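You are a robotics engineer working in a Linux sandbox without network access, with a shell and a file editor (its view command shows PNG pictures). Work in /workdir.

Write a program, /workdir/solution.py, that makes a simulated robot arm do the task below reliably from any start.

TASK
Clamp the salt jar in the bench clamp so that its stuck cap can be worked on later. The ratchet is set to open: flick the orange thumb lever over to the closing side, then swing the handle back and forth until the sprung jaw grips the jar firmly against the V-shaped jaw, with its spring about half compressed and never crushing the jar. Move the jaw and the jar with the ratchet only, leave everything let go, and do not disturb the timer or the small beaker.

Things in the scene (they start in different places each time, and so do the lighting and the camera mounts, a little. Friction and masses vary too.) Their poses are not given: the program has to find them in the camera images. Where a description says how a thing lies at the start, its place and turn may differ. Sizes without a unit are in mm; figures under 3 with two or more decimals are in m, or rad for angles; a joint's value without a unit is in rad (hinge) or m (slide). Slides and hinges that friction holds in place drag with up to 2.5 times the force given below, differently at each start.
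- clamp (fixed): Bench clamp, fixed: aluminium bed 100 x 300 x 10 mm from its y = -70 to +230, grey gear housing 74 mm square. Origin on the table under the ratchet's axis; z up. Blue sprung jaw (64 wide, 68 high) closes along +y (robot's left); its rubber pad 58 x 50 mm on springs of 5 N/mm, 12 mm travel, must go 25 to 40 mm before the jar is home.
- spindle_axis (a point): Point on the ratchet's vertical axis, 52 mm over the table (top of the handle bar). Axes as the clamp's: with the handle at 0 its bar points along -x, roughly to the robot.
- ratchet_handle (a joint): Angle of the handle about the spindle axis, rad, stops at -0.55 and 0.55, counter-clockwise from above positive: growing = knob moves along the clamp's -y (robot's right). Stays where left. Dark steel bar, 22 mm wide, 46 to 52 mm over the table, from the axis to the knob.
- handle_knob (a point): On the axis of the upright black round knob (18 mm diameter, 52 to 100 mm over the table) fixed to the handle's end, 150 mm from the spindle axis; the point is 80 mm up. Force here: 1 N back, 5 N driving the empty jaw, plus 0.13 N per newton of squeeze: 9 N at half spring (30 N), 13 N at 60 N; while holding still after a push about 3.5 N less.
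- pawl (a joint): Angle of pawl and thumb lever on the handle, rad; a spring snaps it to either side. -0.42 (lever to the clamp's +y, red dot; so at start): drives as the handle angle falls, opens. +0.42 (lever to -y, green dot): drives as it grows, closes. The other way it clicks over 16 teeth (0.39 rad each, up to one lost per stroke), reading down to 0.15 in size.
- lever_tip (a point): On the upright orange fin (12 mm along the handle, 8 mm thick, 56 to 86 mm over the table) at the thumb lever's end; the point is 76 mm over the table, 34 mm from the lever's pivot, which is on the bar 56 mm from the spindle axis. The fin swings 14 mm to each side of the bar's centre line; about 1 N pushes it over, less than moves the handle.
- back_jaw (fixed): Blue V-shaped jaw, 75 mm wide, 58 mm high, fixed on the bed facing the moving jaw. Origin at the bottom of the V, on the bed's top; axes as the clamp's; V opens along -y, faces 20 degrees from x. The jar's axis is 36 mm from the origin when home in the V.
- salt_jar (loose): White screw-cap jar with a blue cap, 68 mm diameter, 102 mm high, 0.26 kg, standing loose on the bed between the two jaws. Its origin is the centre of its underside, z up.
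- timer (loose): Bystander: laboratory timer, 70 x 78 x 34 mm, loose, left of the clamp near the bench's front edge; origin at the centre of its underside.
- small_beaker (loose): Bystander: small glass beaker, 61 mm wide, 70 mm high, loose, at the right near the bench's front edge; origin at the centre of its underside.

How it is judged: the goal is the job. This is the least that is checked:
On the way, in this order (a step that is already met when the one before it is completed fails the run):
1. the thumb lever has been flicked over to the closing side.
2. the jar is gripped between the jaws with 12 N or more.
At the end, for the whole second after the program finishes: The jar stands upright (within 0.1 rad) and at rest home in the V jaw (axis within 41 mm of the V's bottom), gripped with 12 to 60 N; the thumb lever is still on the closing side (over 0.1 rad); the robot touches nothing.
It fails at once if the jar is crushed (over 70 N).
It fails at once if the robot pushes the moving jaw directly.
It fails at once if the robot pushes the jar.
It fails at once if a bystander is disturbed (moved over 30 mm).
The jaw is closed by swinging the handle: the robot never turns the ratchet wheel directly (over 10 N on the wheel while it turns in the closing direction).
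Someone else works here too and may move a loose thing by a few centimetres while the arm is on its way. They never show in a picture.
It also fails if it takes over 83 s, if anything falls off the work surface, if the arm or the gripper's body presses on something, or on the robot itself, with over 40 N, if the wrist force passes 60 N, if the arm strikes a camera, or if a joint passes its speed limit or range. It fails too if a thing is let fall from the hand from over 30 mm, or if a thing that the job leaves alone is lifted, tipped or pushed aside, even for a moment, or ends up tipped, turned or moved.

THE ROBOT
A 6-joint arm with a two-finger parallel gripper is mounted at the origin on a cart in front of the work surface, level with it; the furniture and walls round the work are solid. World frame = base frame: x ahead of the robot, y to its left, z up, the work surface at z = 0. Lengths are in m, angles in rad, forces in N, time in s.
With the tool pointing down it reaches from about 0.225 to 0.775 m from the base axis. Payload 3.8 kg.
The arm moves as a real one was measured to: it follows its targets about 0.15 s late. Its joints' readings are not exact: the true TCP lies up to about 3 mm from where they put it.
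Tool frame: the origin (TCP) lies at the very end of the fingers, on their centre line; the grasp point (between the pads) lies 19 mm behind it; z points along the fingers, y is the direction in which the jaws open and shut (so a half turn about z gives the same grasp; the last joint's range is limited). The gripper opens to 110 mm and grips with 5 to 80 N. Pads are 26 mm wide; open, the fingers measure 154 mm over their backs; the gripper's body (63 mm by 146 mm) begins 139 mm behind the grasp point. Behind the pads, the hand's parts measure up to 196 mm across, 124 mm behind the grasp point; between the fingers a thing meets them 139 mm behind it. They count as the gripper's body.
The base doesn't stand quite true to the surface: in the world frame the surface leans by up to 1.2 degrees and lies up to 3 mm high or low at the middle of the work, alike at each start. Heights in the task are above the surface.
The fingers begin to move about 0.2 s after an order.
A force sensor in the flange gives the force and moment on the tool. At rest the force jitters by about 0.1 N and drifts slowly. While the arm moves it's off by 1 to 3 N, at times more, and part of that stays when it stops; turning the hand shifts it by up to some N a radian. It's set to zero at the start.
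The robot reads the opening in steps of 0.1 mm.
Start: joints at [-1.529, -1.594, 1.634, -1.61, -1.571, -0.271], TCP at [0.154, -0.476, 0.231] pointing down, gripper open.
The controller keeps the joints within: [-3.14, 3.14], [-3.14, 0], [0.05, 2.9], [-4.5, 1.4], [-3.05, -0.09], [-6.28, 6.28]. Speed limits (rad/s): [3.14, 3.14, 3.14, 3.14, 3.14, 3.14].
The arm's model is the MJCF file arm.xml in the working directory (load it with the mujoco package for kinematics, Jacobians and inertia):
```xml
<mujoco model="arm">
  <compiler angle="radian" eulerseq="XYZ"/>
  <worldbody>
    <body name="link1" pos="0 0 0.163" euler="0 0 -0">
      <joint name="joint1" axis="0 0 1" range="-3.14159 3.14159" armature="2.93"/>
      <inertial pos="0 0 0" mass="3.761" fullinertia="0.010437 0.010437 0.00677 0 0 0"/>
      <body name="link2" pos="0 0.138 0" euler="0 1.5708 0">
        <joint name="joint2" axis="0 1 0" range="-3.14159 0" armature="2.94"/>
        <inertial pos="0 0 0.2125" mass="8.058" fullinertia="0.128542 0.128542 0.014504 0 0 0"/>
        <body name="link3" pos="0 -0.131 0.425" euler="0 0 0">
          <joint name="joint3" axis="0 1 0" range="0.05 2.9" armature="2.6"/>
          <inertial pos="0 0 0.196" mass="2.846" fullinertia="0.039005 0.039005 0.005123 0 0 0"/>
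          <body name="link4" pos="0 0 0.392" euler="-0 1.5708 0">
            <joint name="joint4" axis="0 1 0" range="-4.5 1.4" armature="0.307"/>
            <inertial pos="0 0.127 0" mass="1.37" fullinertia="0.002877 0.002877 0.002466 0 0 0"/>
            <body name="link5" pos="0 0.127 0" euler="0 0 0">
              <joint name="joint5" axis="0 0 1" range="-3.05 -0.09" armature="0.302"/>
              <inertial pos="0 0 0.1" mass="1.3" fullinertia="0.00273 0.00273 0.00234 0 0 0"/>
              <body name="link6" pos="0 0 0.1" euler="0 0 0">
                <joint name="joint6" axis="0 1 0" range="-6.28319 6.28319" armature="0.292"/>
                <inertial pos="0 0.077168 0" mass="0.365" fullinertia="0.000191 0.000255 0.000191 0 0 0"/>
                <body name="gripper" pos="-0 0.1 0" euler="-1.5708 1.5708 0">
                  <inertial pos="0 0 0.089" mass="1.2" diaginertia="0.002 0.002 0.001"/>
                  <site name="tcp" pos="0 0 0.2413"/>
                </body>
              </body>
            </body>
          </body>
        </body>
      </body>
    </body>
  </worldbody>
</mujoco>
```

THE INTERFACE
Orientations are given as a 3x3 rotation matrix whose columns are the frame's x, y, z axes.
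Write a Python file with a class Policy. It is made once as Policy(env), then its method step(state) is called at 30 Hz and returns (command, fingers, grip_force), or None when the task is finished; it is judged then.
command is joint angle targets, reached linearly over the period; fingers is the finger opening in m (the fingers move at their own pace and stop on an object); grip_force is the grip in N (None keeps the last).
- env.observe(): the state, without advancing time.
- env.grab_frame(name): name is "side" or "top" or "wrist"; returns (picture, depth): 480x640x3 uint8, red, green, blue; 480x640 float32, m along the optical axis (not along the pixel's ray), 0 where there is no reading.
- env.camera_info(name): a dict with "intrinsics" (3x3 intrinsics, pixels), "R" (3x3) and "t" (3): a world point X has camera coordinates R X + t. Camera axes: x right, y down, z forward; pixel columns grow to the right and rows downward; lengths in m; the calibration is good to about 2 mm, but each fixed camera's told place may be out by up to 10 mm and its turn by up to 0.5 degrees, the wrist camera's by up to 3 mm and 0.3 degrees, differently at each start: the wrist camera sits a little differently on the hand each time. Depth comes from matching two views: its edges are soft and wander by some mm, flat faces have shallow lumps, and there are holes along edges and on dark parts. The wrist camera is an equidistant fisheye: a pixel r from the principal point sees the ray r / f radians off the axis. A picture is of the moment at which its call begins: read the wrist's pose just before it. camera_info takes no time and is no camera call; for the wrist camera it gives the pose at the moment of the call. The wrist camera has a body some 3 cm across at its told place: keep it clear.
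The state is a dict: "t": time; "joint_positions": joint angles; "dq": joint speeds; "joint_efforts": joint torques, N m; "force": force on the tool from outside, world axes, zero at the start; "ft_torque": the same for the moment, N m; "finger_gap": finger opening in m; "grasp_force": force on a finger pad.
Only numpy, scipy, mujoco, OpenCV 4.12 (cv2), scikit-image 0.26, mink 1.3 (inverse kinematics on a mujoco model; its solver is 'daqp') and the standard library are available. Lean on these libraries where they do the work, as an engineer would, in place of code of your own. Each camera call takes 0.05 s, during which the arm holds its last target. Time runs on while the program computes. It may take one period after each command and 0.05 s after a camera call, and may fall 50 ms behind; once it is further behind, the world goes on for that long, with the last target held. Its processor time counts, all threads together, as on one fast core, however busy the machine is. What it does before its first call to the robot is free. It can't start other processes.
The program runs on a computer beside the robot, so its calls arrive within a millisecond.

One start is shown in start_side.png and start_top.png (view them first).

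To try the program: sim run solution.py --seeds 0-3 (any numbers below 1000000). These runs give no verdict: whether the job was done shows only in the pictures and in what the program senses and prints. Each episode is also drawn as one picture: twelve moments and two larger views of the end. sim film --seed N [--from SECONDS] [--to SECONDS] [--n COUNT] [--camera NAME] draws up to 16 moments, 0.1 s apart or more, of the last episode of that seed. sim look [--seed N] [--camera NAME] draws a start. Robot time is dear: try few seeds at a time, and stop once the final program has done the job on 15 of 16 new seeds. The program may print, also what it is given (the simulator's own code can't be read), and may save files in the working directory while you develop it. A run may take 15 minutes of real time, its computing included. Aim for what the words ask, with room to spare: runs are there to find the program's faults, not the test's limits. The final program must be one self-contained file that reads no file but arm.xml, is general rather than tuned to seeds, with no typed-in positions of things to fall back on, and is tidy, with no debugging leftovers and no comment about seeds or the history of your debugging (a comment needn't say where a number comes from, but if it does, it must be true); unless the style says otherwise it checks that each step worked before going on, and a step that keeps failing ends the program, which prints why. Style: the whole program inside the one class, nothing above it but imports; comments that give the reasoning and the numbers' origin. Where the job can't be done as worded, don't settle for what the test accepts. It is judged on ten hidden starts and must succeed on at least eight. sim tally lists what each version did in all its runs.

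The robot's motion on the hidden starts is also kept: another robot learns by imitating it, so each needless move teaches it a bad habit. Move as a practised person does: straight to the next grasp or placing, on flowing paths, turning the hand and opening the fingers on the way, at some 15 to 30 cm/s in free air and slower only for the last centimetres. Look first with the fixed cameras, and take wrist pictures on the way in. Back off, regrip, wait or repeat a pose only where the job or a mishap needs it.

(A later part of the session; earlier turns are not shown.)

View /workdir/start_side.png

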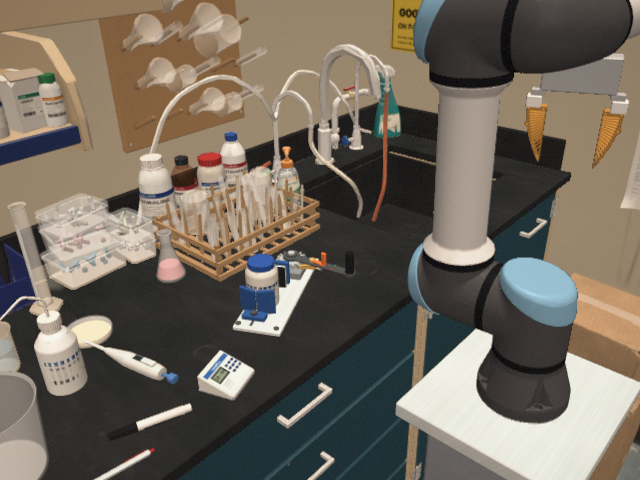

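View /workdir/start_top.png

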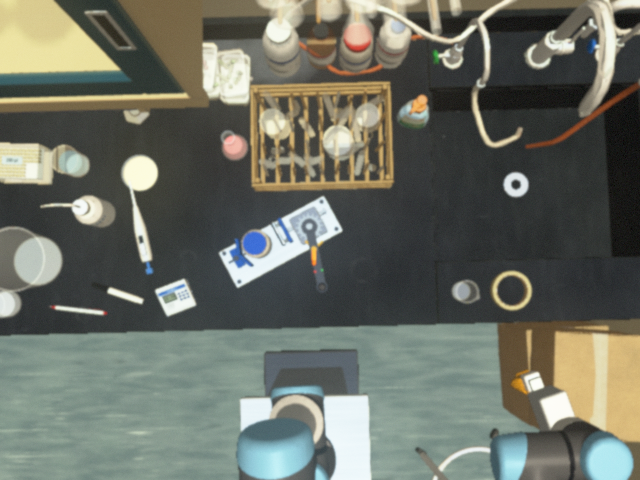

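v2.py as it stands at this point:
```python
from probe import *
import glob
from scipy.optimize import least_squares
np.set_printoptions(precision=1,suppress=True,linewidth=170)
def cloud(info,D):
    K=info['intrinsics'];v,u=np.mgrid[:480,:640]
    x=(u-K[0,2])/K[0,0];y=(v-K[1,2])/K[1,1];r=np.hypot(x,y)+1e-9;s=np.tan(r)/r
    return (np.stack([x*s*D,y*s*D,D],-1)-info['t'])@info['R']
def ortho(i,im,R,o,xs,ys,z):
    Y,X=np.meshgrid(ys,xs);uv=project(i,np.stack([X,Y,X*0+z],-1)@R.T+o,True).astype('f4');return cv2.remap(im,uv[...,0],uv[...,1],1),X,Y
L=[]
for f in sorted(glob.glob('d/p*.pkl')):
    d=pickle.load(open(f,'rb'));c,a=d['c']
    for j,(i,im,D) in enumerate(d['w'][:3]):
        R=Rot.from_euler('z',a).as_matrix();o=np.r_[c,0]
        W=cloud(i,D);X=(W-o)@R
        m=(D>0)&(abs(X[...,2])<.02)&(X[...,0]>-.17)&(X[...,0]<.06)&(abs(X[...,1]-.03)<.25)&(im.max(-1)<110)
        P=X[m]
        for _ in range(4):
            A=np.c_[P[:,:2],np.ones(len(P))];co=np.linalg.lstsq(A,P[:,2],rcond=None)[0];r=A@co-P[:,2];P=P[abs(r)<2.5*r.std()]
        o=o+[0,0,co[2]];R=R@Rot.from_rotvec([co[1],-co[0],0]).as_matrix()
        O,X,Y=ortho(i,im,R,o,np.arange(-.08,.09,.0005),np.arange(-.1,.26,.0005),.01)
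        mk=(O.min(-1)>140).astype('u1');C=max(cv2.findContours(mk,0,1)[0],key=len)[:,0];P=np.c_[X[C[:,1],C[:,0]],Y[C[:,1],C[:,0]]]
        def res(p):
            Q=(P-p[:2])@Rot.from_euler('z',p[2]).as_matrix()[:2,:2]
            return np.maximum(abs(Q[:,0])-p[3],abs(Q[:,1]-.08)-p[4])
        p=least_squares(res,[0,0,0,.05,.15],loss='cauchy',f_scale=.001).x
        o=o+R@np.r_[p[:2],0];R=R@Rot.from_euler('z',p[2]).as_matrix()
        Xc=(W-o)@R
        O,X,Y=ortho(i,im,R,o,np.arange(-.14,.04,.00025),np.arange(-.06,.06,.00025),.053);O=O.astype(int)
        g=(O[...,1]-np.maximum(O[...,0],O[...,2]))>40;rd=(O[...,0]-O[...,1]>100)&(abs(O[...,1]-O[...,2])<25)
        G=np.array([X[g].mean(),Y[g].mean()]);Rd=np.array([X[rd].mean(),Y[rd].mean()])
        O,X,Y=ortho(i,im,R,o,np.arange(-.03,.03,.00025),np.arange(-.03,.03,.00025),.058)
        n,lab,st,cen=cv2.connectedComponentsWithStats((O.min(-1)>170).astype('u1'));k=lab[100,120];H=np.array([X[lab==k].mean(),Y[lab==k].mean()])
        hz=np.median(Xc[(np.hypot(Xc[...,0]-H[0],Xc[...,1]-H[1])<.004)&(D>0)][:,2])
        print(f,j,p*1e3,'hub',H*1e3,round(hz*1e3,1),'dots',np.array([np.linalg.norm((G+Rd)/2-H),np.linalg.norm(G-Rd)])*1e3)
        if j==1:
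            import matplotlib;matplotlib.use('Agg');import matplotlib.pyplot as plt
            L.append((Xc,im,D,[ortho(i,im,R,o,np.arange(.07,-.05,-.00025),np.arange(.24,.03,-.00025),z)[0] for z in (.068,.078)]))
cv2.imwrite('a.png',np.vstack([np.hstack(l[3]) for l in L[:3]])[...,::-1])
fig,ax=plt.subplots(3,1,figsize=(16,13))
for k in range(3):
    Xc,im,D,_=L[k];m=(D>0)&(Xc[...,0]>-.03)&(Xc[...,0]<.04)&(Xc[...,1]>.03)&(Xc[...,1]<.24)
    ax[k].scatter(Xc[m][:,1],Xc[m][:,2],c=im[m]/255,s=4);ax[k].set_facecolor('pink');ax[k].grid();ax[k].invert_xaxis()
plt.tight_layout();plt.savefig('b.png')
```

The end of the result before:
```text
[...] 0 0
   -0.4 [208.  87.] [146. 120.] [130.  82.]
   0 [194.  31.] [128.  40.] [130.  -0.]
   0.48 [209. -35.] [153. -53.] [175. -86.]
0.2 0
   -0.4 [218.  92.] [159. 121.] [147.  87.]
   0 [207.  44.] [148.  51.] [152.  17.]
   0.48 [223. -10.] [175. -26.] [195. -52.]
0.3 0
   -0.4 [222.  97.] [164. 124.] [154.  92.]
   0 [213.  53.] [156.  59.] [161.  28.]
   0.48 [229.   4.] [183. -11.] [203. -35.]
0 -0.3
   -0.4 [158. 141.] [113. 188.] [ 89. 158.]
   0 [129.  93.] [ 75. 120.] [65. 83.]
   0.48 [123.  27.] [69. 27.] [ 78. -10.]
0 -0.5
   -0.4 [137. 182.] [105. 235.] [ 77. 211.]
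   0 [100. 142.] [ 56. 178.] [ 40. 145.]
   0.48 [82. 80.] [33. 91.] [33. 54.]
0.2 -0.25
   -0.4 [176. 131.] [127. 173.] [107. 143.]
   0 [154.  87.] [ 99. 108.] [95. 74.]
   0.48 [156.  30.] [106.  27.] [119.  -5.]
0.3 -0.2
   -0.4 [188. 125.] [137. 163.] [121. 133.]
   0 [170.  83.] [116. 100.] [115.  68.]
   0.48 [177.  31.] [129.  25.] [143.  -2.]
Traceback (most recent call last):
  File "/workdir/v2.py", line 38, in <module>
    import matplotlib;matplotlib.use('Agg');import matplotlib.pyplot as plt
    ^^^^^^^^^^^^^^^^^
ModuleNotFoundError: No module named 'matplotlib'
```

```bash
cd /workdir; python3 - <<'E'
s=open('v2.py').read()
s=s.replace("C=max(cv2.findContours(mk,0,1)[0],key=len)[:,0]","C=np.vstack(cv2.findContours(mk,0,1)[0])[:,0]").replace("-p[3],","-.05,").replace("-p[4])","-.15)").replace("[0,0,0,.05,.15]","[0,0,0]")
s=s.replace("            import matplotlib;matplotlib.use('Agg');import matplotlib.pyplot as plt\n","")
s=s[:s.index("fig,ax")]+'''
out=[]
for k in range(3):
    Xc,im,D,_=L[k];m=(D>0)&(Xc[...,0]>-.03)&(Xc[...,0]<.04)&(Xc[...,1]>.03)&(Xc[...,1]<.24)
    I=np.full((500,1680,3),(200,150,200),'u1')
    for z in range(0,120,10): cv2.line(I,(0,490-z*4),(1680,490-z*4),(0,0,0));cv2.putText(I,str(z),(0,490-z*4),0,.4,(0,0,0))
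    for y in range(30,240,10): cv2.line(I,((240-y)*8,0),((240-y)*8,500),(0,0,0));cv2.putText(I,str(y),((240-y)*8,12),0,.4,(0,0,0))
    for P,cc in zip(Xc[m],im[m]): cv2.circle(I,(int((.24-P[1])*8000),int(490-P[2]*4000)),1,cc.tolist(),-1)
    out.append(I)
cv2.imwrite('b.png',np.vstack(out)[...,::-1])
'''
open('v2.py','w').write(s)
E
python3 v2.py
```

View /workdir/a.png

View /workdir/b.png

```text
d/p564_-93.pkl 0 [3.2 7.7 0.1] hub [-4.5  0.5] 59.6 dots [110.  17.]
d/p564_-93.pkl 1 [ 3.6  6.5 -2.2] hub [-4.6  1.5] 59.4 dots [109.8  17. ]
d/p564_-93.pkl 2 [ 3.8  6.6 -3.6] hub [-4.5  1.6] 59.7 dots [109.8  16.9]
d/p583_77.pkl 0 [  5.5 -11.3   1.2] hub [-5.1  0.5] 59.4 dots [109.4  17.1]
d/p583_77.pkl 1 [ 5.4 -9.5 -1.1] hub [-4.6 -1.1] 60.3 dots [109.7  16.9]
d/p583_77.pkl 2 [  5.4 -12.5  -1.1] hub [-4.6  2.1] 60.0 dots [109.7  16.9]
d/p599_-103.pkl 0 [-8.6 -5.6  2.3] hub [-4.9  0.6] 59.6 dots [110.3  17.4]
d/p599_-103.pkl 1 [-8.  -7.2 -1.3] hub [-5.  -0.2] 60.2 dots [110.3  17.1]
d/p599_-103.pkl 2 [-8.1 -7.2 -2. ] hub [-4.8  0.2] 60.1 dots [110.3  17.1]
d/p609_-89.pkl 0 [-5.6 -0.3  8.6] hub [-4.5  0.4] 59.7 dots [110.1  17.1]
d/p609_-89.pkl 1 [-4.8 -0.2  8.1] hub [-4.9 -0.3] 59.8 dots [109.8  17. ]
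d/p609_-89.pkl 2 [-4.7 -2.2  6.1] hub [-4.8  1.6] 59.9 dots [109.8  17. ]
```

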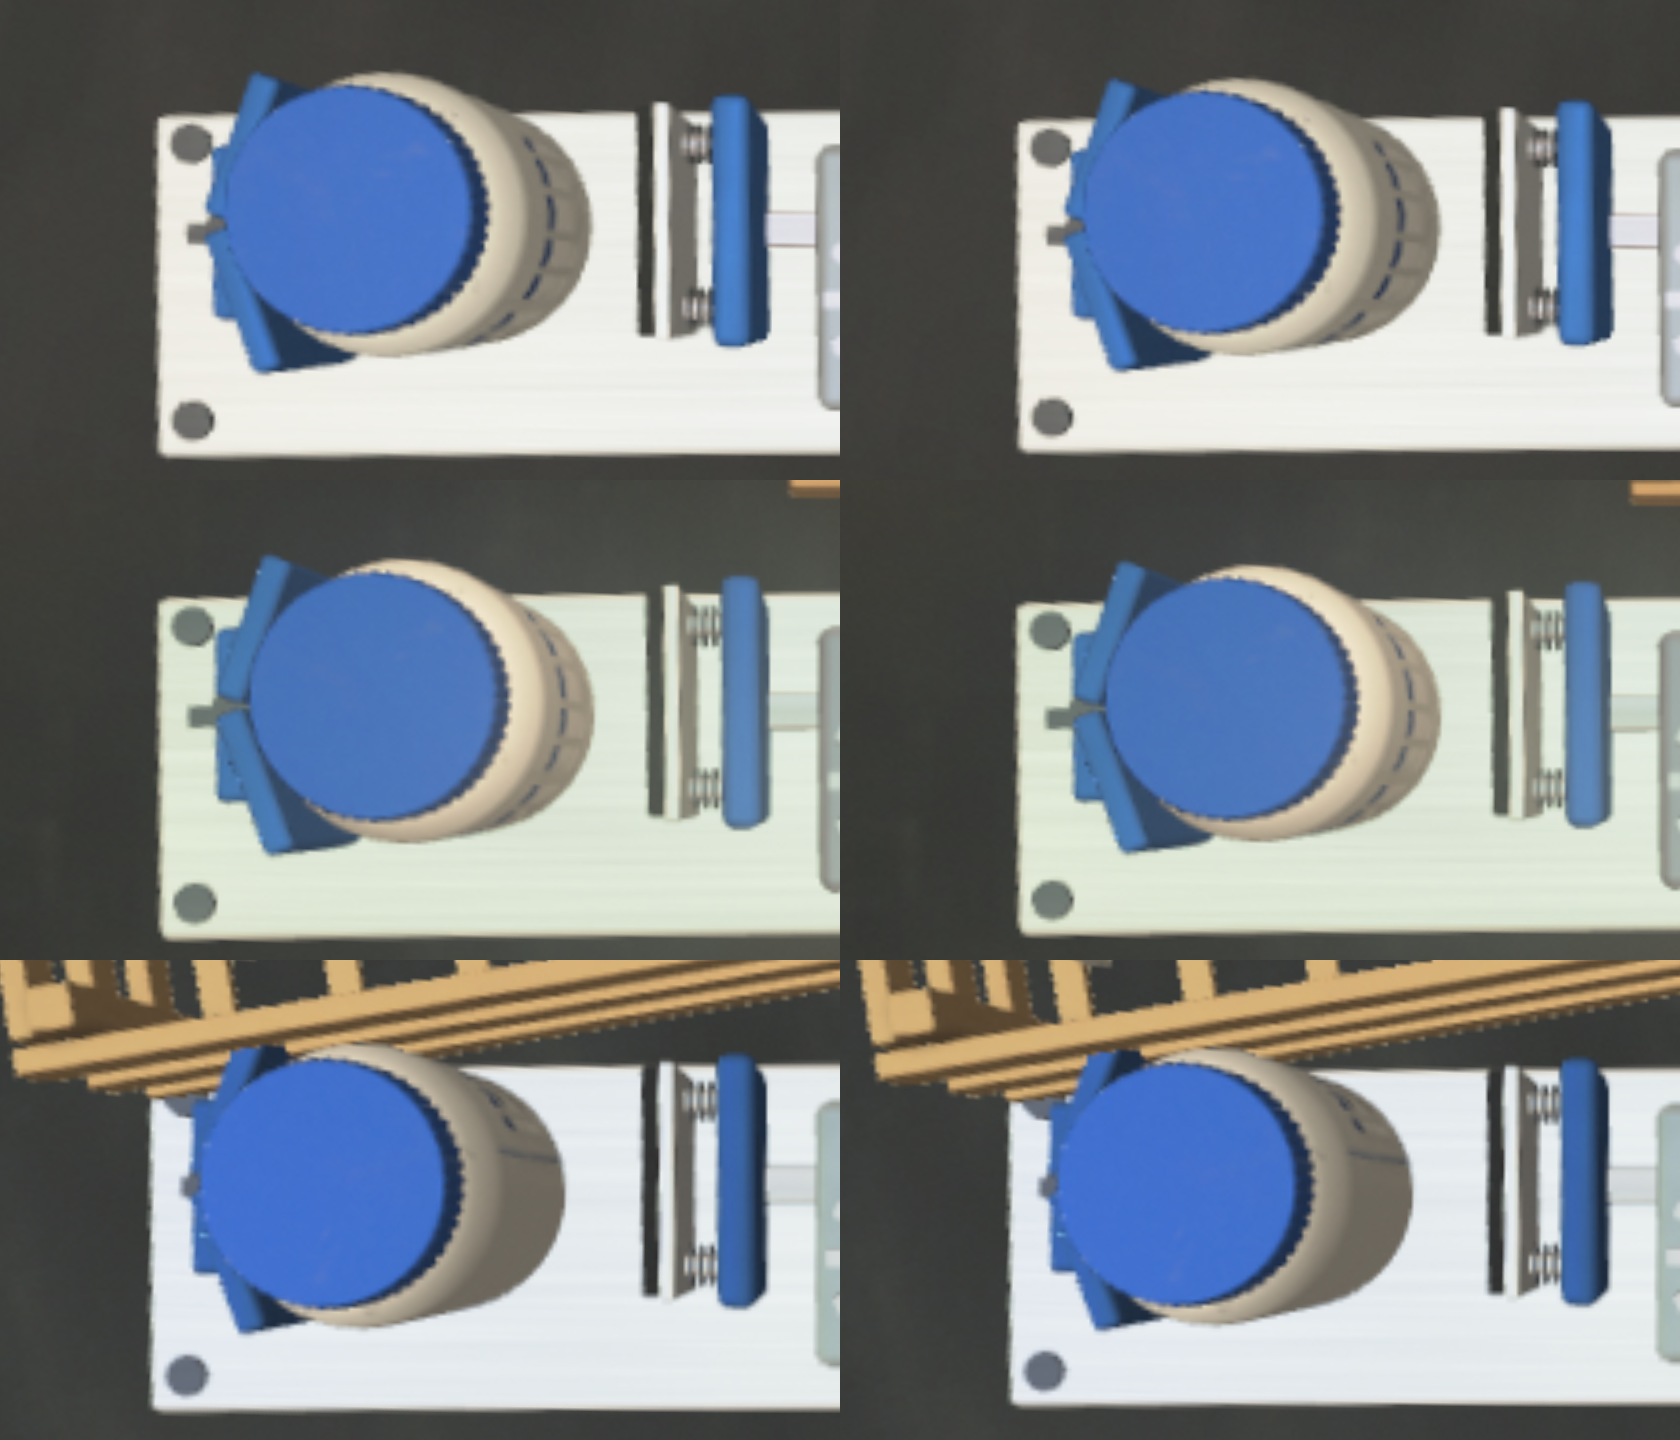

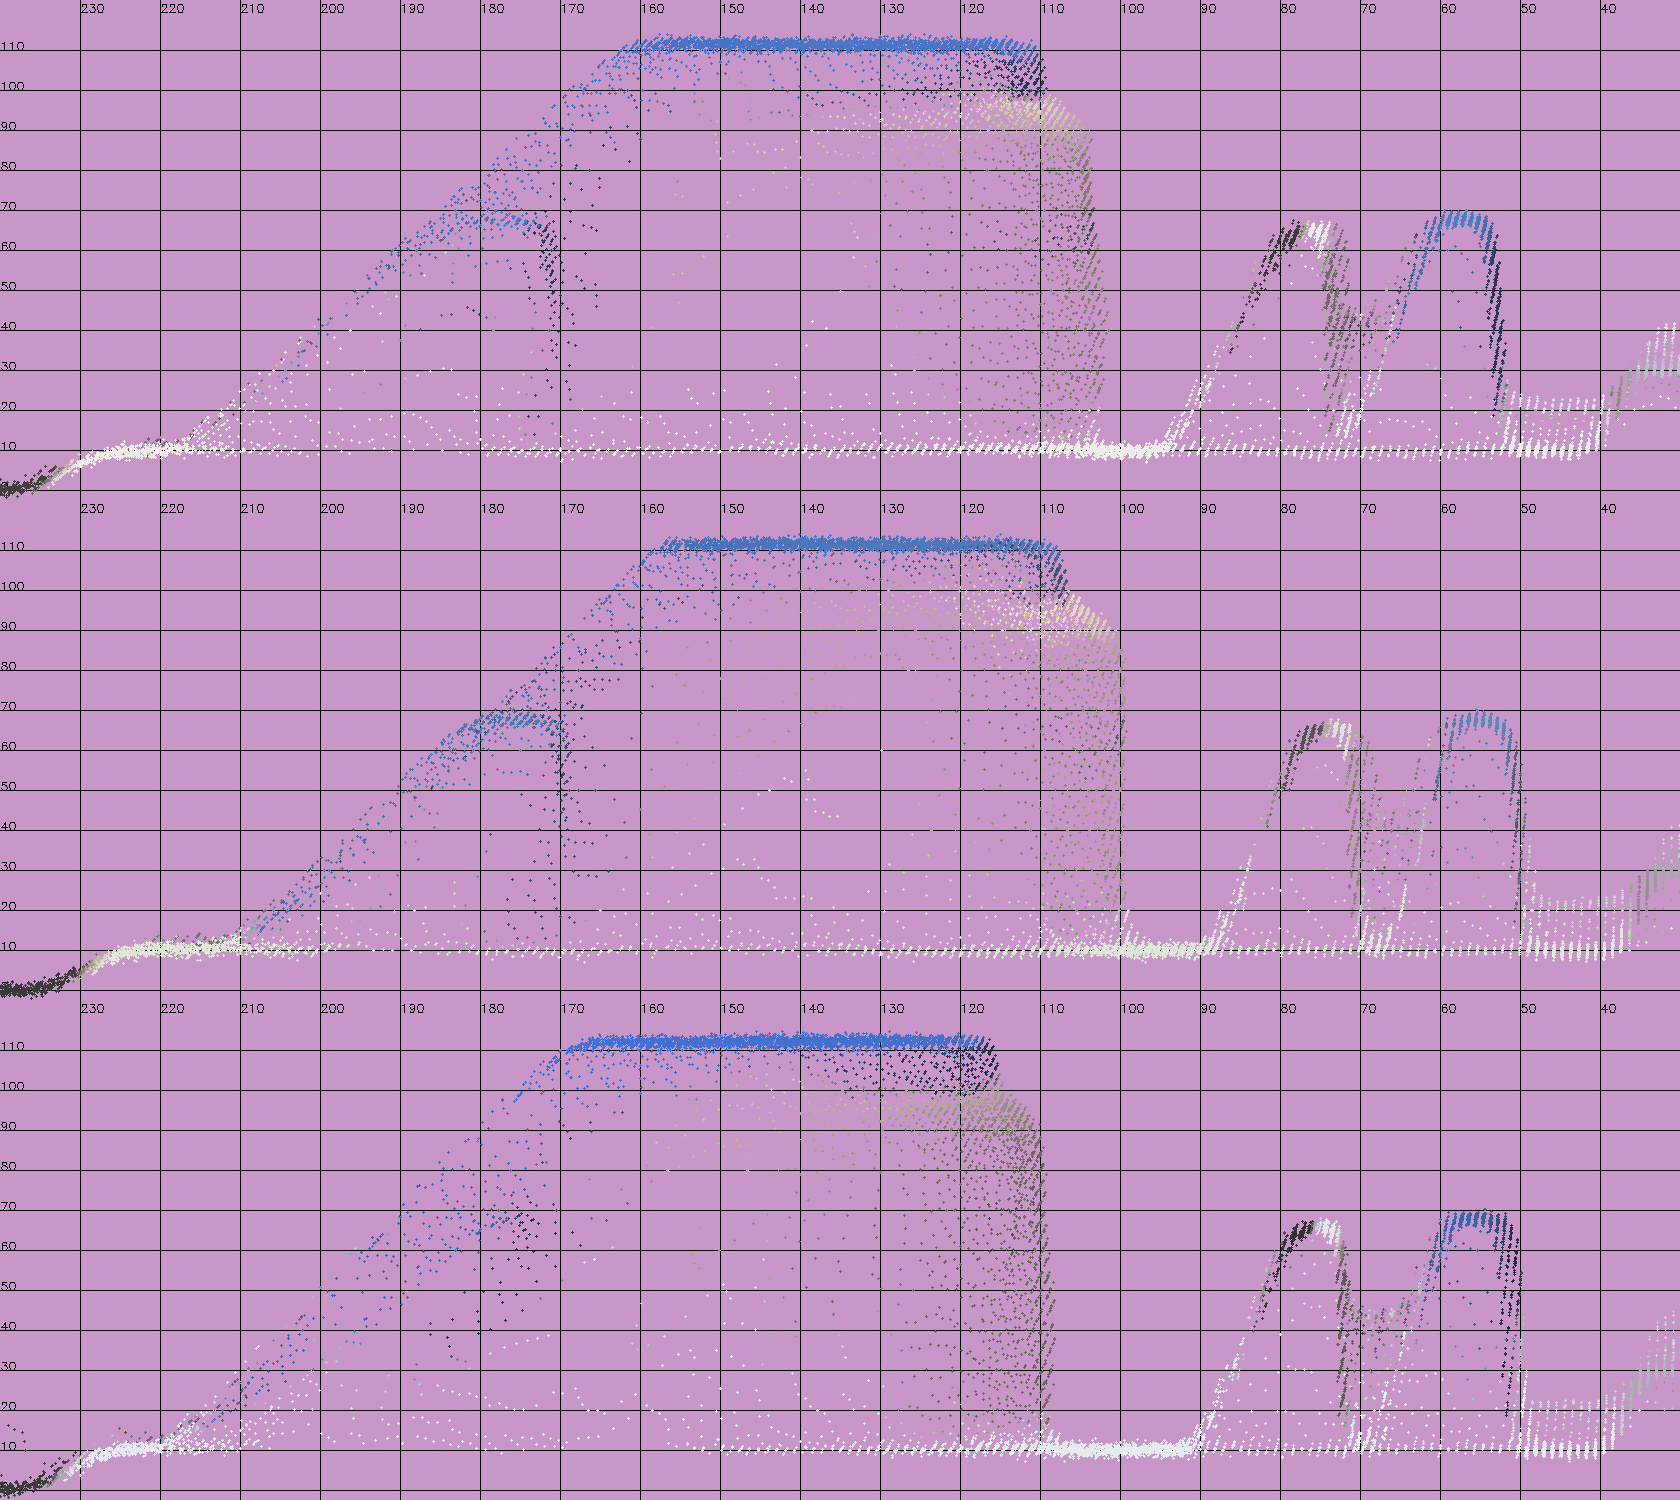

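```bash
cd /workdir; cat > solution.py <<'E'
import cv2
import mujoco
import numpy as np
from scipy.optimize import least_squares
from scipy.spatial.transform import Rotation


class Policy:
    """Clamps the jar: flick the thumb lever, take the knob, ratchet to half spring.

    The top camera finds the clamp roughly; one wrist picture on the way in fixes it to about a
    millimetre. The open fingers come down astride the handle, nudge the fin over, slide out to
    the knob and close on it. The squeeze is read from the spring's length in wrist pictures,
    because the force sensor's error in motion (1 to 3 N) is nearly the whole 4 N that half
    spring adds at the knob. Force only serves as a guard.

    Lengths are in m and angles in rad. A hand pose is (x, y, z, yaw), fingers straight down.
    "Measured" marks sizes that the task does not give and that were read from wrist pictures.
    """

    class Failure(Exception):
        """A step that did not work, with the reason."""

    DT = 1 / 30
    LAG = 0.25                # the arm follows 0.15 s late; it has settled a little after that

    # The clamp, in its own frame.
    BED_CENTRE = np.array([0.005, 0.080])   # y from the task (-70..230 mm), x measured
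    BED_HALF = np.array([0.050, 0.150])
    BED_Z = 0.010
    HUB_Z, HUB_R, RING_R = 0.060, 0.0075, 0.017   # bright spindle end in its dark ring, measured
    BAR_Z = 0.052
    DOT_R, DOT_SIDE = 0.110, -0.0085        # green dot along and across the bar, measured
    PIVOT_R, FIN_R, KNOB_R = 0.056, 0.087, 0.150  # fin: 56 + 34 cos(0.42) mm
    LEVER_Z = 0.058                         # top of the lever's flat arm, measured
    JAW_X, JAW_Z, PAD_Z = 0.018, 0.068, 0.066     # jaws' centre line and tops, measured
    V_SLOPE = np.tan(np.radians(20))
    V_WALL = 0.0085                         # V's bottom to its outer faces, along y, measured
    JAR_SPAN = 0.070                        # V's bottom to the pad, jar home: 36 + 34 mm
    RUBBER = 0.003                          # the pad's black layer, measured
    FREE_SPAN = 0.016                       # blue jaw to rubber, spring relaxed, measured

    # The ratchet.
    TOOTH = 2 * np.pi / 16
    FEED = 0.018              # jaw travel per radian of drive, measured
    SWING_END = 0.48          # 10 mm of knob travel short of the stop at 0.55
    OVERSWING = 0.08          # beyond a whole tooth on the way back, so the pawl surely drops in
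    HALF_SPRING = 0.006       # of 12 mm: 30 N
    SPRING_TOLERANCE = 0.001  # 5 N
    FORCE_LIMIT = 24.0

    # The hand.
    WORK_Z = 0.067            # fingertips: 9 mm over the lever's arm, 19 mm down the fin
    HOVER_Z = 0.170           # well over the knob (100 mm) and the jar (112 mm)
    OPEN = 0.050              # leaves 10 mm beside the fin and 16 mm beside the knob
    ASTRIDE = 0.005           # hand's offset from the bar, towards the fin, when coming down
    GRIP = 30.0               # over twice the knob's force at full spring
    HAND_TURN = -0.4          # on the knob; keeps the spring in the wrist's view all swing long

    def __init__(self, env):
        self.env = env
        self.model = mujoco.MjModel.from_xml_path("arm.xml")
        self.data = mujoco.MjData(self.model)
        self.moves = []
        self.gap = self.OPEN
        self.script = self.run()

    def step(self, state):
        self.state = state
        try:
            return next(self.script, None)
        except self.Failure as reason:
            print(f"Stopped: {reason}")
            return None

    # ------------------------------------------------------------------ the job

    def run(self):
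        self.q = np.array(self.state["joint_positions"])
        tcp, axes = self.forward(self.q)
        self.pose = np.r_[tcp, np.arctan2(-axes[1, 0], -axes[0, 0])]

        yield from self.look_until(self.find_from_top)
        yield from self.approach()
        yield from self.flick()
        try:
            yield from self.take_knob()
            yield from self.ratchet()
        except self.Failure:
            yield from self.let_go()
            raise
        yield from self.let_go()
        yield from self.look_until(self.confirm)

    def approach(self):
        """One sweep to above the fin, bending into the descent once the wrist has seen it."""
        shift = self.hand(self.FIN_R, self.ASTRIDE, self.HOVER_Z) - self.pose
        duration = np.linalg.norm(shift[:3]) / 0.2      # peaks at about 0.3 m/s
        self.add_move(shift, duration)
        yield from self.play(duration - 0.45)
        yield from self.look_until(self.find_from_wrist)
        shift = self.hand(self.FIN_R, self.ASTRIDE, self.WORK_Z) - self.goal()
        # The sideways correction is over before the fingertips are level with the knob's top.
        self.add_move(shift * [1, 1, 0, 1], 0.6)
        self.add_move(shift * [0, 0, 1, 0], 1.1)
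        yield from self.play(1.0)

    def flick(self):
        """Push the fin over with the inside of the left finger, then slide out to the knob."""
        # With the pad on the bar's centre line the 8 mm fin is already past dead centre. The
        # rest allows for the hand-eye error; too much merely nudges the handle.
        for beyond in (0.004, 0.008, 0.012):
            self.add_move(self.hand(self.FIN_R, -self.OPEN / 2 - beyond) - self.goal(), 0.6)
            yield from self.play(0.65)
            # Centring ends first, so that the knob passes between the fingers.
            centred = self.hand(self.FIN_R)
            self.add_move(centred - self.goal(), 0.6)
            self.add_move(self.hand(self.KNOB_R, turn=self.HAND_TURN) - centred, 0.8)
            yield from self.play(0.7)
            if (yield from self.look_until(self.lever_angle)) > 0.05:
                return
            self.add_move(self.hand(self.FIN_R, self.ASTRIDE) - self.goal(), 0.9)
            yield from self.play(0.9)
        raise self.Failure("the thumb lever does not stay on the closing side")

    def take_knob(self):
        self.gap = 0.0
        for _ in range(60):
            yield from self.play(self.DT)
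            # The knob is 18 mm thick.
            if self.state["grasp_force"] > self.GRIP / 2 and 0.010 < self.state["finger_gap"] < 0.022:
                return
        raise self.Failure("the fingers did not close on the knob")

    def ratchet(self):
        """Swing back and forth; the last drive ends where the spring will be half compressed."""
        catch = self.angle      # where the pawl takes hold; at first only the earliest it can
        for _ in range(10):     # 46 mm at most, at 14 mm a stroke, leaves some to spare
            pad, squeeze = yield from self.look_until(self.read_jaw)
            if squeeze > self.HALF_SPRING - self.SPRING_TOLERANCE:
                return
            # Sliding the jar takes under 1 mm of spring; more means that it is against the V.
            free = max(self.pad_home - pad, 0.0) if squeeze < 0.002 else 0.0
            needed = (free + self.HALF_SPRING - squeeze) / self.FEED
            end = min(catch + needed, self.SWING_END)
            left = needed - max(end - catch, 0.0)
            last = left * self.FEED < self.SPRING_TOLERANCE / 2
            yield from self.swing(end, 0.07 if last else 0.11)
            if last:
                catch = self.angle
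                yield from self.play(self.LAG)
            else:
                # The stops leave room for two teeth; one is enough if little is left.
                catch = self.angle - self.TOOTH * (1 if left < 0.8 * self.TOOTH else 2)
                yield from self.swing(catch - self.OVERSWING, 0.14)
        raise self.Failure("the jaw does not close on the jar")

    def swing(self, end, speed):
        """Carry the knob along its arc at a mean speed, the hand turning with the handle."""
        start = self.angle
        steps = round(max(abs(end - start) * self.KNOB_R / speed, 0.4) / self.DT)
        for k in range(1, steps + 1):
            self.angle = start + (end - start) * self.ease(k / steps)
            self.pose = self.hand(self.KNOB_R, turn=self.HAND_TURN)
            yield self.command()
            if np.linalg.norm(self.state["force"]) > self.FORCE_LIMIT:
                raise self.Failure("the handle takes too much force")

    def let_go(self):
        self.gap = self.OPEN
        for _ in range(45):
            yield from self.play(self.DT)
            if self.state["finger_gap"] > 0.022:
                self.add_move(np.array([0, 0, 0.08, 0]), 0.8)   # tips end well over the knob
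                yield from self.play(0.8 + self.LAG)
                return
        raise self.Failure("the fingers do not open")

    def confirm(self):
        pad, squeeze = self.read_jaw()
        if self.lever_angle() < 0.1:
            raise self.Failure("the thumb lever is no longer on the closing side")
        if abs(squeeze - self.HALF_SPRING) > 0.003:
            raise self.Failure(f"the spring is compressed by {squeeze * 1e3:.1f} mm, not half")
        # A jar 41 mm from the V's bottom, resting on one face, stops the pad 3.6 mm early.
        if self.pad_home - pad > 0.0036:
            raise self.Failure("the jar is gripped but not home in the V")
        print(f"Jar clamped: spring compressed {squeeze * 1e3:.1f} mm, about {squeeze * 5e3:.0f} N")

    # ------------------------------------------------------------------ motion

    def hand(self, out, side=0.0, height=WORK_Z, turn=0.0):
        """Hand pose over the handle: so far out along the bar and so far to its +y side."""
        point = self.origin + self.axes @ self.about_z(self.angle) @ [-out, side, height]
        return np.r_[point, np.arctan2(self.axes[1, 0], self.axes[0, 0]) + self.angle + turn]

    @staticmethod
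    def ease(x, ramp=0.35):
        """Share of a move done at share x of its time: cosine ramps round a steady middle."""
        def ramped(t):
            return (t - ramp / np.pi * np.sin(np.pi * t / ramp)) / 2 if t < ramp else t - ramp / 2
        x = min(x, 1.0)
        return ramped(x) / (1 - ramp) if x < 0.5 else 1 - ramped(1 - x) / (1 - ramp)

    def add_move(self, shift, duration):
        """Start a move. Moves that overlap in time add up, which rounds the corners."""
        self.moves.append({"shift": shift, "rate": self.DT / duration, "done": 0.0})

    def goal(self):
        """Where the hand will be when the moves under way have ended."""
        return self.pose + sum(m["shift"] * (1 - self.ease(m["done"])) for m in self.moves)

    def play(self, duration):
        for _ in range(round(duration / self.DT)):
            for m in self.moves:
                before = self.ease(m["done"])
                m["done"] += m["rate"]
                self.pose = self.pose + m["shift"] * (self.ease(m["done"]) - before)
            self.moves = [m for m in self.moves if m["done"] < 1]
            yield self.command()

    def forward(self, q):
        self.data.qpos[:] = q
        mujoco.mj_kinematics(self.model, self.data)
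        mujoco.mj_comPos(self.model, self.data)
        return self.data.site_xpos[0].copy(), self.data.site_xmat[0].reshape(3, 3).copy()

    def command(self):
        """Joint targets for the hand pose, by Newton steps from the last ones."""
        # At yaw 0 the tool's x points to the robot, which puts the camera over the clamp.
        wanted = self.about_z(self.pose[3]) @ np.diag([-1.0, 1.0, -1.0])
        jacobian = np.zeros((6, 6))
        for _ in range(3):
            tcp, axes = self.forward(self.q)
            error = np.r_[self.pose[:3] - tcp, Rotation.from_matrix(wanted @ axes.T).as_rotvec()]
            mujoco.mj_jacSite(self.model, self.data, jacobian[:3], jacobian[3:], 0)
            self.q = self.q + np.linalg.solve(jacobian, error)
        return self.q, self.gap, self.GRIP

    @staticmethod
    def about_z(angle):
        c, s = np.cos(angle), np.sin(angle)
        return np.array([[c, -s, 0], [s, c, 0], [0, 0, 1]])

    # ------------------------------------------------------------------ pictures

    def look_until(self, read):
        """Run a reading; if it fails, try again from a steadier hand before giving up."""
        for _ in range(2):
            try:
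                return read()
            except self.Failure:
                yield from self.play(0.4)
        return read()

    def grab(self, name):
        self.fisheye = name == "wrist"
        self.camera = self.env.camera_info(name)
        self.picture, self.depth = self.env.grab_frame(name)

    def cloud(self, stride):
        """The depth picture, thinned, as points in the clamp's frame."""
        k = self.camera["intrinsics"]
        v, u = np.mgrid[:480:stride, :640:stride]
        depth = self.depth[::stride, ::stride]
        xy = np.stack([(u - k[0, 2]) / k[0, 0], (v - k[1, 2]) / k[1, 1]], -1)[depth > 0]
        if self.fisheye:
            r = np.linalg.norm(xy, axis=1, keepdims=True) + 1e-9
            xy = xy * np.tan(r) / r
        points = np.c_[xy, np.ones(len(xy))] * depth[depth > 0][:, None]
        return ((points - self.camera["t"]) @ self.camera["R"] - self.origin) @ self.axes

    def plan_view(self, xs, ys, z, turn=0.0, centre=(0.0, 0.0)):
        """The picture resampled on the plane at height z: rows are xs and columns ys, in the
        clamp's frame turned and shifted as given. Things at that height appear true to scale."""
        axes = self.camera["R"] @ self.axes @ self.about_z(turn)
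        base = self.camera["R"] @ (self.origin + self.axes @ [*centre, z]) + self.camera["t"]
        x, y, d = (np.add.outer(a[0] * xs + b, a[1] * ys).astype(np.float32) for a, b in zip(axes, base))
        r = np.hypot(x, y) + 1e-9
        scale = np.arctan2(r, d) / r if self.fisheye else 1 / d
        k = self.camera["intrinsics"].astype(np.float32)
        view = cv2.remap(self.picture, k[0, 0] * x * scale + k[0, 2], k[1, 1] * y * scale + k[1, 2],
                         cv2.INTER_LINEAR)
        return view.astype(np.float32)

    def shift_frame(self, x, y, turn=0.0):
        self.origin = self.origin + self.axes @ [x, y, 0]
        self.axes = self.axes @ self.about_z(turn)

    def find_from_top(self):
        """Rough clamp frame and handle angle, good to the top camera's 1 to 2 cm."""
        self.grab("top")
        self.origin, self.axes = np.zeros(3), np.eye(3)
        # Search the arm's reach for a white 100 x 300 mm patch with a dark surround.
        cell = 0.005
        xs, ys = np.arange(0.2, 0.9, cell), np.arange(-0.55, 0.55, cell)
        white = self.white_mask(self.plan_view(xs, ys, self.BED_Z)).astype(np.float32)
        offsets = np.stack(np.mgrid[-36:37, -36:37], -1) * cell
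        best = (-1.0,)
        for yaw in np.arange(-0.9, 0.91, 0.1):      # the handle points roughly to the robot
            outside = self.outside_bed(offsets @ self.about_z(yaw)[:2, :2])
            bed, surround = outside < 0, (outside > 0.005) & (outside < 0.025)
            template = (bed / bed.sum() - surround / surround.sum()).astype(np.float32)
            _, score, _, (col, row) = cv2.minMaxLoc(cv2.filter2D(white, -1, template))
            best = max(best, (score, xs[row], ys[col], yaw))
        if best[0] < 0.3:
            raise self.Failure("the top camera does not see the clamp's bed")
        self.shift_frame(*best[1:])
        self.shift_frame(*-self.BED_CENTRE)
        self.fit_bed(0.002)

        # Clear of the bed, the handle's bar and knob are all that stands over the table.
        x, y, z = self.cloud(1).T
        radius, angle = np.hypot(x, y), np.arctan2(-y, -x)
        sector = (radius > 0.09) & (radius < 0.16) & (abs(angle) < 0.65)
        raised = sector & (z > np.median(z[sector]) + 0.03)
        if raised.sum() < 20:
            raise self.Failure("the top camera does not see the handle")
        self.angle = np.median(angle[raised])

    def find_from_wrist(self):
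        """Exact clamp frame, handle angle and the place at which the pad will hold the jar."""
        self.grab("wrist")
        self.fit_table()
        self.fit_bed(0.001)
        self.shift_frame(*self.find_hub())
        self.angle = self.find_handle()
        self.pad_home = self.find_v_bottom() - self.JAR_SPAN

    def fit_table(self):
        """Lay the frame on the table, which leans a little in the robot's axes."""
        points = self.cloud(6)
        x, y, z = points.T
        points = points[(x > -0.17) & (x < 0.05) & (abs(y) < 0.22) & (abs(z) < 0.025)
                        & (self.outside_bed(points[:, :2] - self.BED_CENTRE) > 0.025)]
        if len(points) < 200:
            raise self.Failure("the wrist camera does not see the table round the clamp")
        design = np.c_[points[:, :2], np.ones(len(points))]
        plane = least_squares(lambda p: design @ p - points[:, 2], [0, 0, np.median(points[:, 2])],
                              jac=lambda p: design, loss="cauchy", f_scale=0.002).x
        self.origin = self.origin + self.axes @ [0, 0, plane[2]]
        self.axes = self.axes @ Rotation.from_rotvec([plane[1], -plane[0], 0]).as_matrix()

    @staticmethod
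    def white_mask(view):
        """The bed is the whitest thing about; the threshold follows the lighting."""
        white = np.minimum(np.minimum(view[..., 0], view[..., 1]), view[..., 2])
        return white > 0.65 * np.percentile(white, 99)

    def outside_bed(self, points):
        """How far points, given from the bed's centre, lie outside its outline."""
        return (abs(points) - self.BED_HALF).max(-1)

    def fit_bed(self, cell):
        """Fit the frame to the bed's outline; the robust loss ignores what stands on it."""
        xs, ys = np.arange(-0.08, 0.08, cell), np.arange(-0.18, 0.18, cell)
        mask = self.white_mask(self.plan_view(xs, ys, self.BED_Z, centre=self.BED_CENTRE))
        contours, _ = cv2.findContours(mask.astype(np.uint8), cv2.RETR_EXTERNAL, cv2.CHAIN_APPROX_NONE)
        if not contours:
            raise self.Failure("the clamp's bed is not in the picture")
        cols, rows = np.vstack(contours)[::3, 0].T
        edge = np.c_[xs[rows], ys[cols]]

        def misfit(p):      # the contour runs through the last white cells, just inside the edge
            return self.outside_bed((edge - p[:2]) @ self.about_z(p[2])[:2, :2]) + cell

        fit = np.zeros(3)
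        for scale in (0.006, 0.0015):
            fit = least_squares(misfit, fit, loss="cauchy", f_scale=scale, ftol=1e-4).x
        if (abs(misfit(fit)) < 0.003).sum() * 3 * cell < 0.35:      # of the 0.8 m round the bed
            raise self.Failure("the outline of the clamp's bed is not clear")
        self.shift_frame(*(self.BED_CENTRE + fit[:2]), fit[2])
        self.shift_frame(*-self.BED_CENTRE)

    def find_hub(self):
        """Where the spindle's bright end is in this picture, in the clamp's frame."""
        cell = 0.0004
        span = np.arange(-65, 66) * cell
        grey = self.plan_view(span, span, self.HUB_Z)[..., 1]
        radius = np.hypot(*np.mgrid[-30:31, -30:31]) * cell     # this square stays on the ring
        scores = cv2.matchTemplate(grey, (radius < self.HUB_R).astype(np.float32), cv2.TM_CCOEFF_NORMED)
        _, score, _, (col, row) = cv2.minMaxLoc(scores)
        if score < 0.6:
            raise self.Failure("the spindle is not in the wrist picture")
        return span[row + 30], span[col + 30]

    def find_handle(self):
        """The handle's angle, from the green dot on its bar."""
        xs, ys = np.arange(-0.125, -0.095, 0.0005), np.arange(-0.045, 0.035, 0.0005)
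        red, green, blue = cv2.split(self.plan_view(xs, ys, self.BAR_Z, self.angle))
        rows, cols = np.nonzero(green - np.maximum(red, blue) > 35)
        if len(rows) < 15:
            raise self.Failure("the handle's green dot is not in the wrist picture")
        seen = np.arctan2(-np.median(ys[cols]), -np.median(xs[rows]))
        return self.angle + seen - np.arctan2(-self.DOT_SIDE, self.DOT_R)

    def find_v_bottom(self):
        """The y of the V's bottom, from the outer faces of its tips, which the jar leaves free."""
        tips = np.arange(0.026, 0.034, 0.0005)
        ys = np.arange(0.140, 0.215, 0.00025)
        bottoms = []
        for across in (-tips, tips):
            view = self.plan_view(self.JAW_X + across, ys, self.JAW_Z)
            blue = view[..., 2] - view[..., 0] > 35
            if blue.any(1).all():
                outer = np.where(blue, ys, 0).max(1)
                estimates = outer + tips * self.V_SLOPE - self.V_WALL
                # Anything else in front of the tip spoils its 20 degree slope.
                if np.std(estimates) < 0.0006:
                    bottoms.append(estimates.mean())
        if not bottoms:
            raise self.Failure("the V jaw is not in the wrist picture")
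        return np.mean(bottoms)

    def lever_angle(self):
        """The thumb lever's angle on the handle; positive is the closing side."""
        self.grab("wrist")
        hub = self.find_hub()
        # The orange arm between pivot and fin, where the equally orange fingers are not.
        along, across = np.arange(0.012, 0.022, 0.0005), np.arange(-0.018, 0.018, 0.0005)
        view = self.plan_view(-self.PIVOT_R - along, across, self.LEVER_Z, self.angle, hub)
        rows, cols = np.nonzero(view[..., 0] - view[..., 2] > 90)
        if len(rows) < 100:
            raise self.Failure("the thumb lever is not in the wrist picture")
        return np.arctan2(-across[cols].mean(), along[rows].mean())

    def read_jaw(self):
        """The y of the pad's face and the spring's compression."""
        self.grab("wrist")
        # Measuring from the spindle in the same picture cancels the hand-eye error.
        hub = self.find_hub()
        xs, ys = np.arange(-0.006, 0.010, 0.001), np.arange(0.045, 0.140, 0.0001)

        # The blue jaw's front edge: the end of the first blue stretch beyond the housing.
        profile = np.median(self.plan_view(xs, ys, self.JAW_Z, centre=hub), 0)
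        blue = profile[:, 2] - profile[:, 0]
        start = np.argmax(blue > 50)
        if blue[start] <= 50:
            raise self.Failure("the sprung jaw is not in the wrist picture")
        top = start + np.argmax(blue[start:start + 100])
        jaw = ys[top + np.argmax(blue[top:] < blue[top] / 2)]

        # The back of the pad's rubber: the step from its white plate down to black.
        grey = np.median(self.plan_view(xs, ys, self.PAD_Z, centre=hub).max(-1), 0)
        step = np.r_[np.zeros(15), grey[:-30] - grey[30:], np.zeros(15)]
        step[(ys < jaw + 0.002) | (ys > jaw + self.FREE_SPAN + 0.002)] = 0
        edge = np.argmax(step)
        if step[edge] < 80:
            raise self.Failure("the jaw's pad is not in the wrist picture")
        around = slice(edge - 15, edge + 15)
        rubber = ys[around][np.argmax(grey[around] < (grey[edge - 15] + grey[edge + 15]) / 2)]
        return rubber + self.RUBBER, self.FREE_SPAN - (rubber - jaw)
E
cat > devtail.py <<'E'


Base = Policy
class Policy(Base):
    def __init__(s, env):
        super().__init__(env); s.log=[]; s.pics=[]
    def grab(s,n):
        super().grab(n)
        s.pics.append(dict(t=s.state['t'],fisheye=s.fisheye,camera=s.camera,picture=s.picture,depth=s.depth,**{k:getattr(s,k,None) for k in('origin','axes','angle','pad_home')}))
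    def step(s,st):
        r=super().step(st)
        a=getattr(s,'angle',0)
        if hasattr(s,'origin'):
            p=(s.forward(st['joint_positions'])[0]-s.origin)@s.axes
            s.log.append([st['t'],a,np.arctan2(-p[1],-p[0]),*(st['force']@s.axes@s.about_z(np.arctan2(-p[1],-p[0]))),st['finger_gap'],st['grasp_force'],*p,*s.forward(st['joint_positions'])[0]])
        if r is None:
            import pickle
            n=f'd/r{int(s.origin[0]*100)}_{int(s.origin[1]*100)}.pkl';print(n)
            pickle.dump((np.array(s.log),s.pics),open(n,'wb'))
        return r
def _wrap(n,sc):
    def f(s,*a):
        r=getattr(Base,n)(s,*a)
        if r is None: print(f"{s.state['t']:.2f}",n,s.origin.round(4),'yaw',round(np.arctan2(s.axes[1,0],s.axes[0,0]),3),'a',round(s.angle,3),getattr(s,'pad_home',''))
        else: print(f"{s.state['t']:.2f}",n,np.round(np.array(r)*sc,2),'a',round(s.angle,3))
        return r
    setattr(Policy,n,f)
for n,sc in(('find_from_top',1),('find_from_wrist',1),('lever_angle',1),('read_jaw',1e3)): _wrap(n,sc)
E
cat > off.py <<'E'
import pickle,glob,time,numpy as np
from solution import Policy
class Env:
    def camera_info(s,n): return s.f[n][0]
    def grab_frame(s,n): return s.f[n][1:]
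e=Env();P=Policy(e)
for f in sorted(glob.glob('d/g*.pkl')):
    e.f=pickle.load(open(f,'rb'));t=time.process_time();P.find_from_top();print(P.origin.round(3),P.axes[1,0].round(3),round(P.angle,3),round(time.process_time()-t,3))
for f in sorted(glob.glob('d/p*.pkl')):
    d=pickle.load(open(f,'rb'))
    for w in d['w']:
        e.f={'top':d['top'],'wrist':w};P.find_from_top();a=P.angle
        try:
            t=time.process_time();P.find_from_wrist();t=time.process_time()-t
            print(f,P.origin.round(4),P.axes[1,0].round(3),round(a,3),round(P.angle,3),round(P.pad_home*1e3,1),round(P.lever_angle(),2),np.round(np.array(P.read_jaw())*1e3,1),round(t,3))
        except P.Failure as x: print(f,x)
E
OMP_NUM_THREADS=1 OPENBLAS_NUM_THREADS=1 python3 off.py
```

```text
[0.576 0.078 0.   ] 0.005 -0.158 0.178
[ 0.605 -0.091  0.   ] 0.199 -0.045 0.149
[ 0.56  -0.095  0.   ] 0.22 -0.052 0.142
[ 0.594 -0.104  0.   ] -0.154 -0.036 0.14
[ 0.596 -0.102  0.   ] -0.037 -0.443 0.154
[ 0.601 -0.001  0.   ] -0.096 -0.223 0.136
[ 0.603 -0.004  0.   ] 0.163 0.26 0.159
[ 0.525 -0.165  0.   ] 0.207 -0.008 0.145
d/p564_-93.pkl [ 0.5609 -0.0864  0.0037] 0.209 -0.052 -0.061 109.3 -0.23 [78.2  0.2] 0.027
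d/p564_-93.pkl [ 0.5615 -0.0863  0.0043] 0.208 -0.052 -0.065 110.5 -0.26 [78.6  0.8] 0.021
d/p564_-93.pkl [ 0.5616 -0.0858  0.0041] 0.208 -0.052 -0.061 110.3 -0.26 [78.1  0.9] 0.024
d/p564_-93.pkl [ 0.5615 -0.0857  0.0041] 0.206 -0.052 -0.058 114.9 -0.25 [78.   0.9] 0.024
d/p583_77.pkl [0.5845 0.0655 0.0061] 0.006 -0.158 -0.153 109.0 -0.37 [78.   0.3] 0.025
d/p583_77.pkl [0.5846 0.0665 0.0068] 0.005 -0.158 -0.153 109.9 -0.4 [78.2  0.9] 0.023
d/p583_77.pkl [0.5845 0.0668 0.0066] 0.003 -0.158 -0.153 109.9 -0.41 [78.2  0.9] 0.027
d/p583_77.pkl the V jaw is not in the wrist picture
d/p599_-103.pkl the V jaw is not in the wrist picture
d/p599_-103.pkl [ 0.5856 -0.1083  0.0013] -0.163 -0.036 -0.059 115.6 -0.26 [78.7  0.9] 0.038
d/p599_-103.pkl [ 0.5857 -0.1079  0.0015] -0.163 -0.036 -0.059 115.6 -0.26 [78.6  0.9] 0.036
d/p599_-103.pkl [ 0.5858 -0.1082  0.0016] -0.163 -0.036 -0.059 125.4 -0.27 [78.8  0.8] 0.035
d/p609_-89.pkl [ 0.5995 -0.0917  0.004 ] 0.197 -0.045 -0.014 112.7 -0.18 [78.3  0.3] 0.033
d/p609_-89.pkl [ 0.6    -0.0918  0.0042] 0.196 -0.045 -0.014 113.6 -0.21 [78.4  0.9] 0.033
d/p609_-89.pkl [ 0.6001 -0.0915  0.0042] 0.195 -0.045 -0.009 113.3 -0.22 [78.2  0.9] 0.033
d/p609_-89.pkl the V jaw is not in the wrist picture
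```

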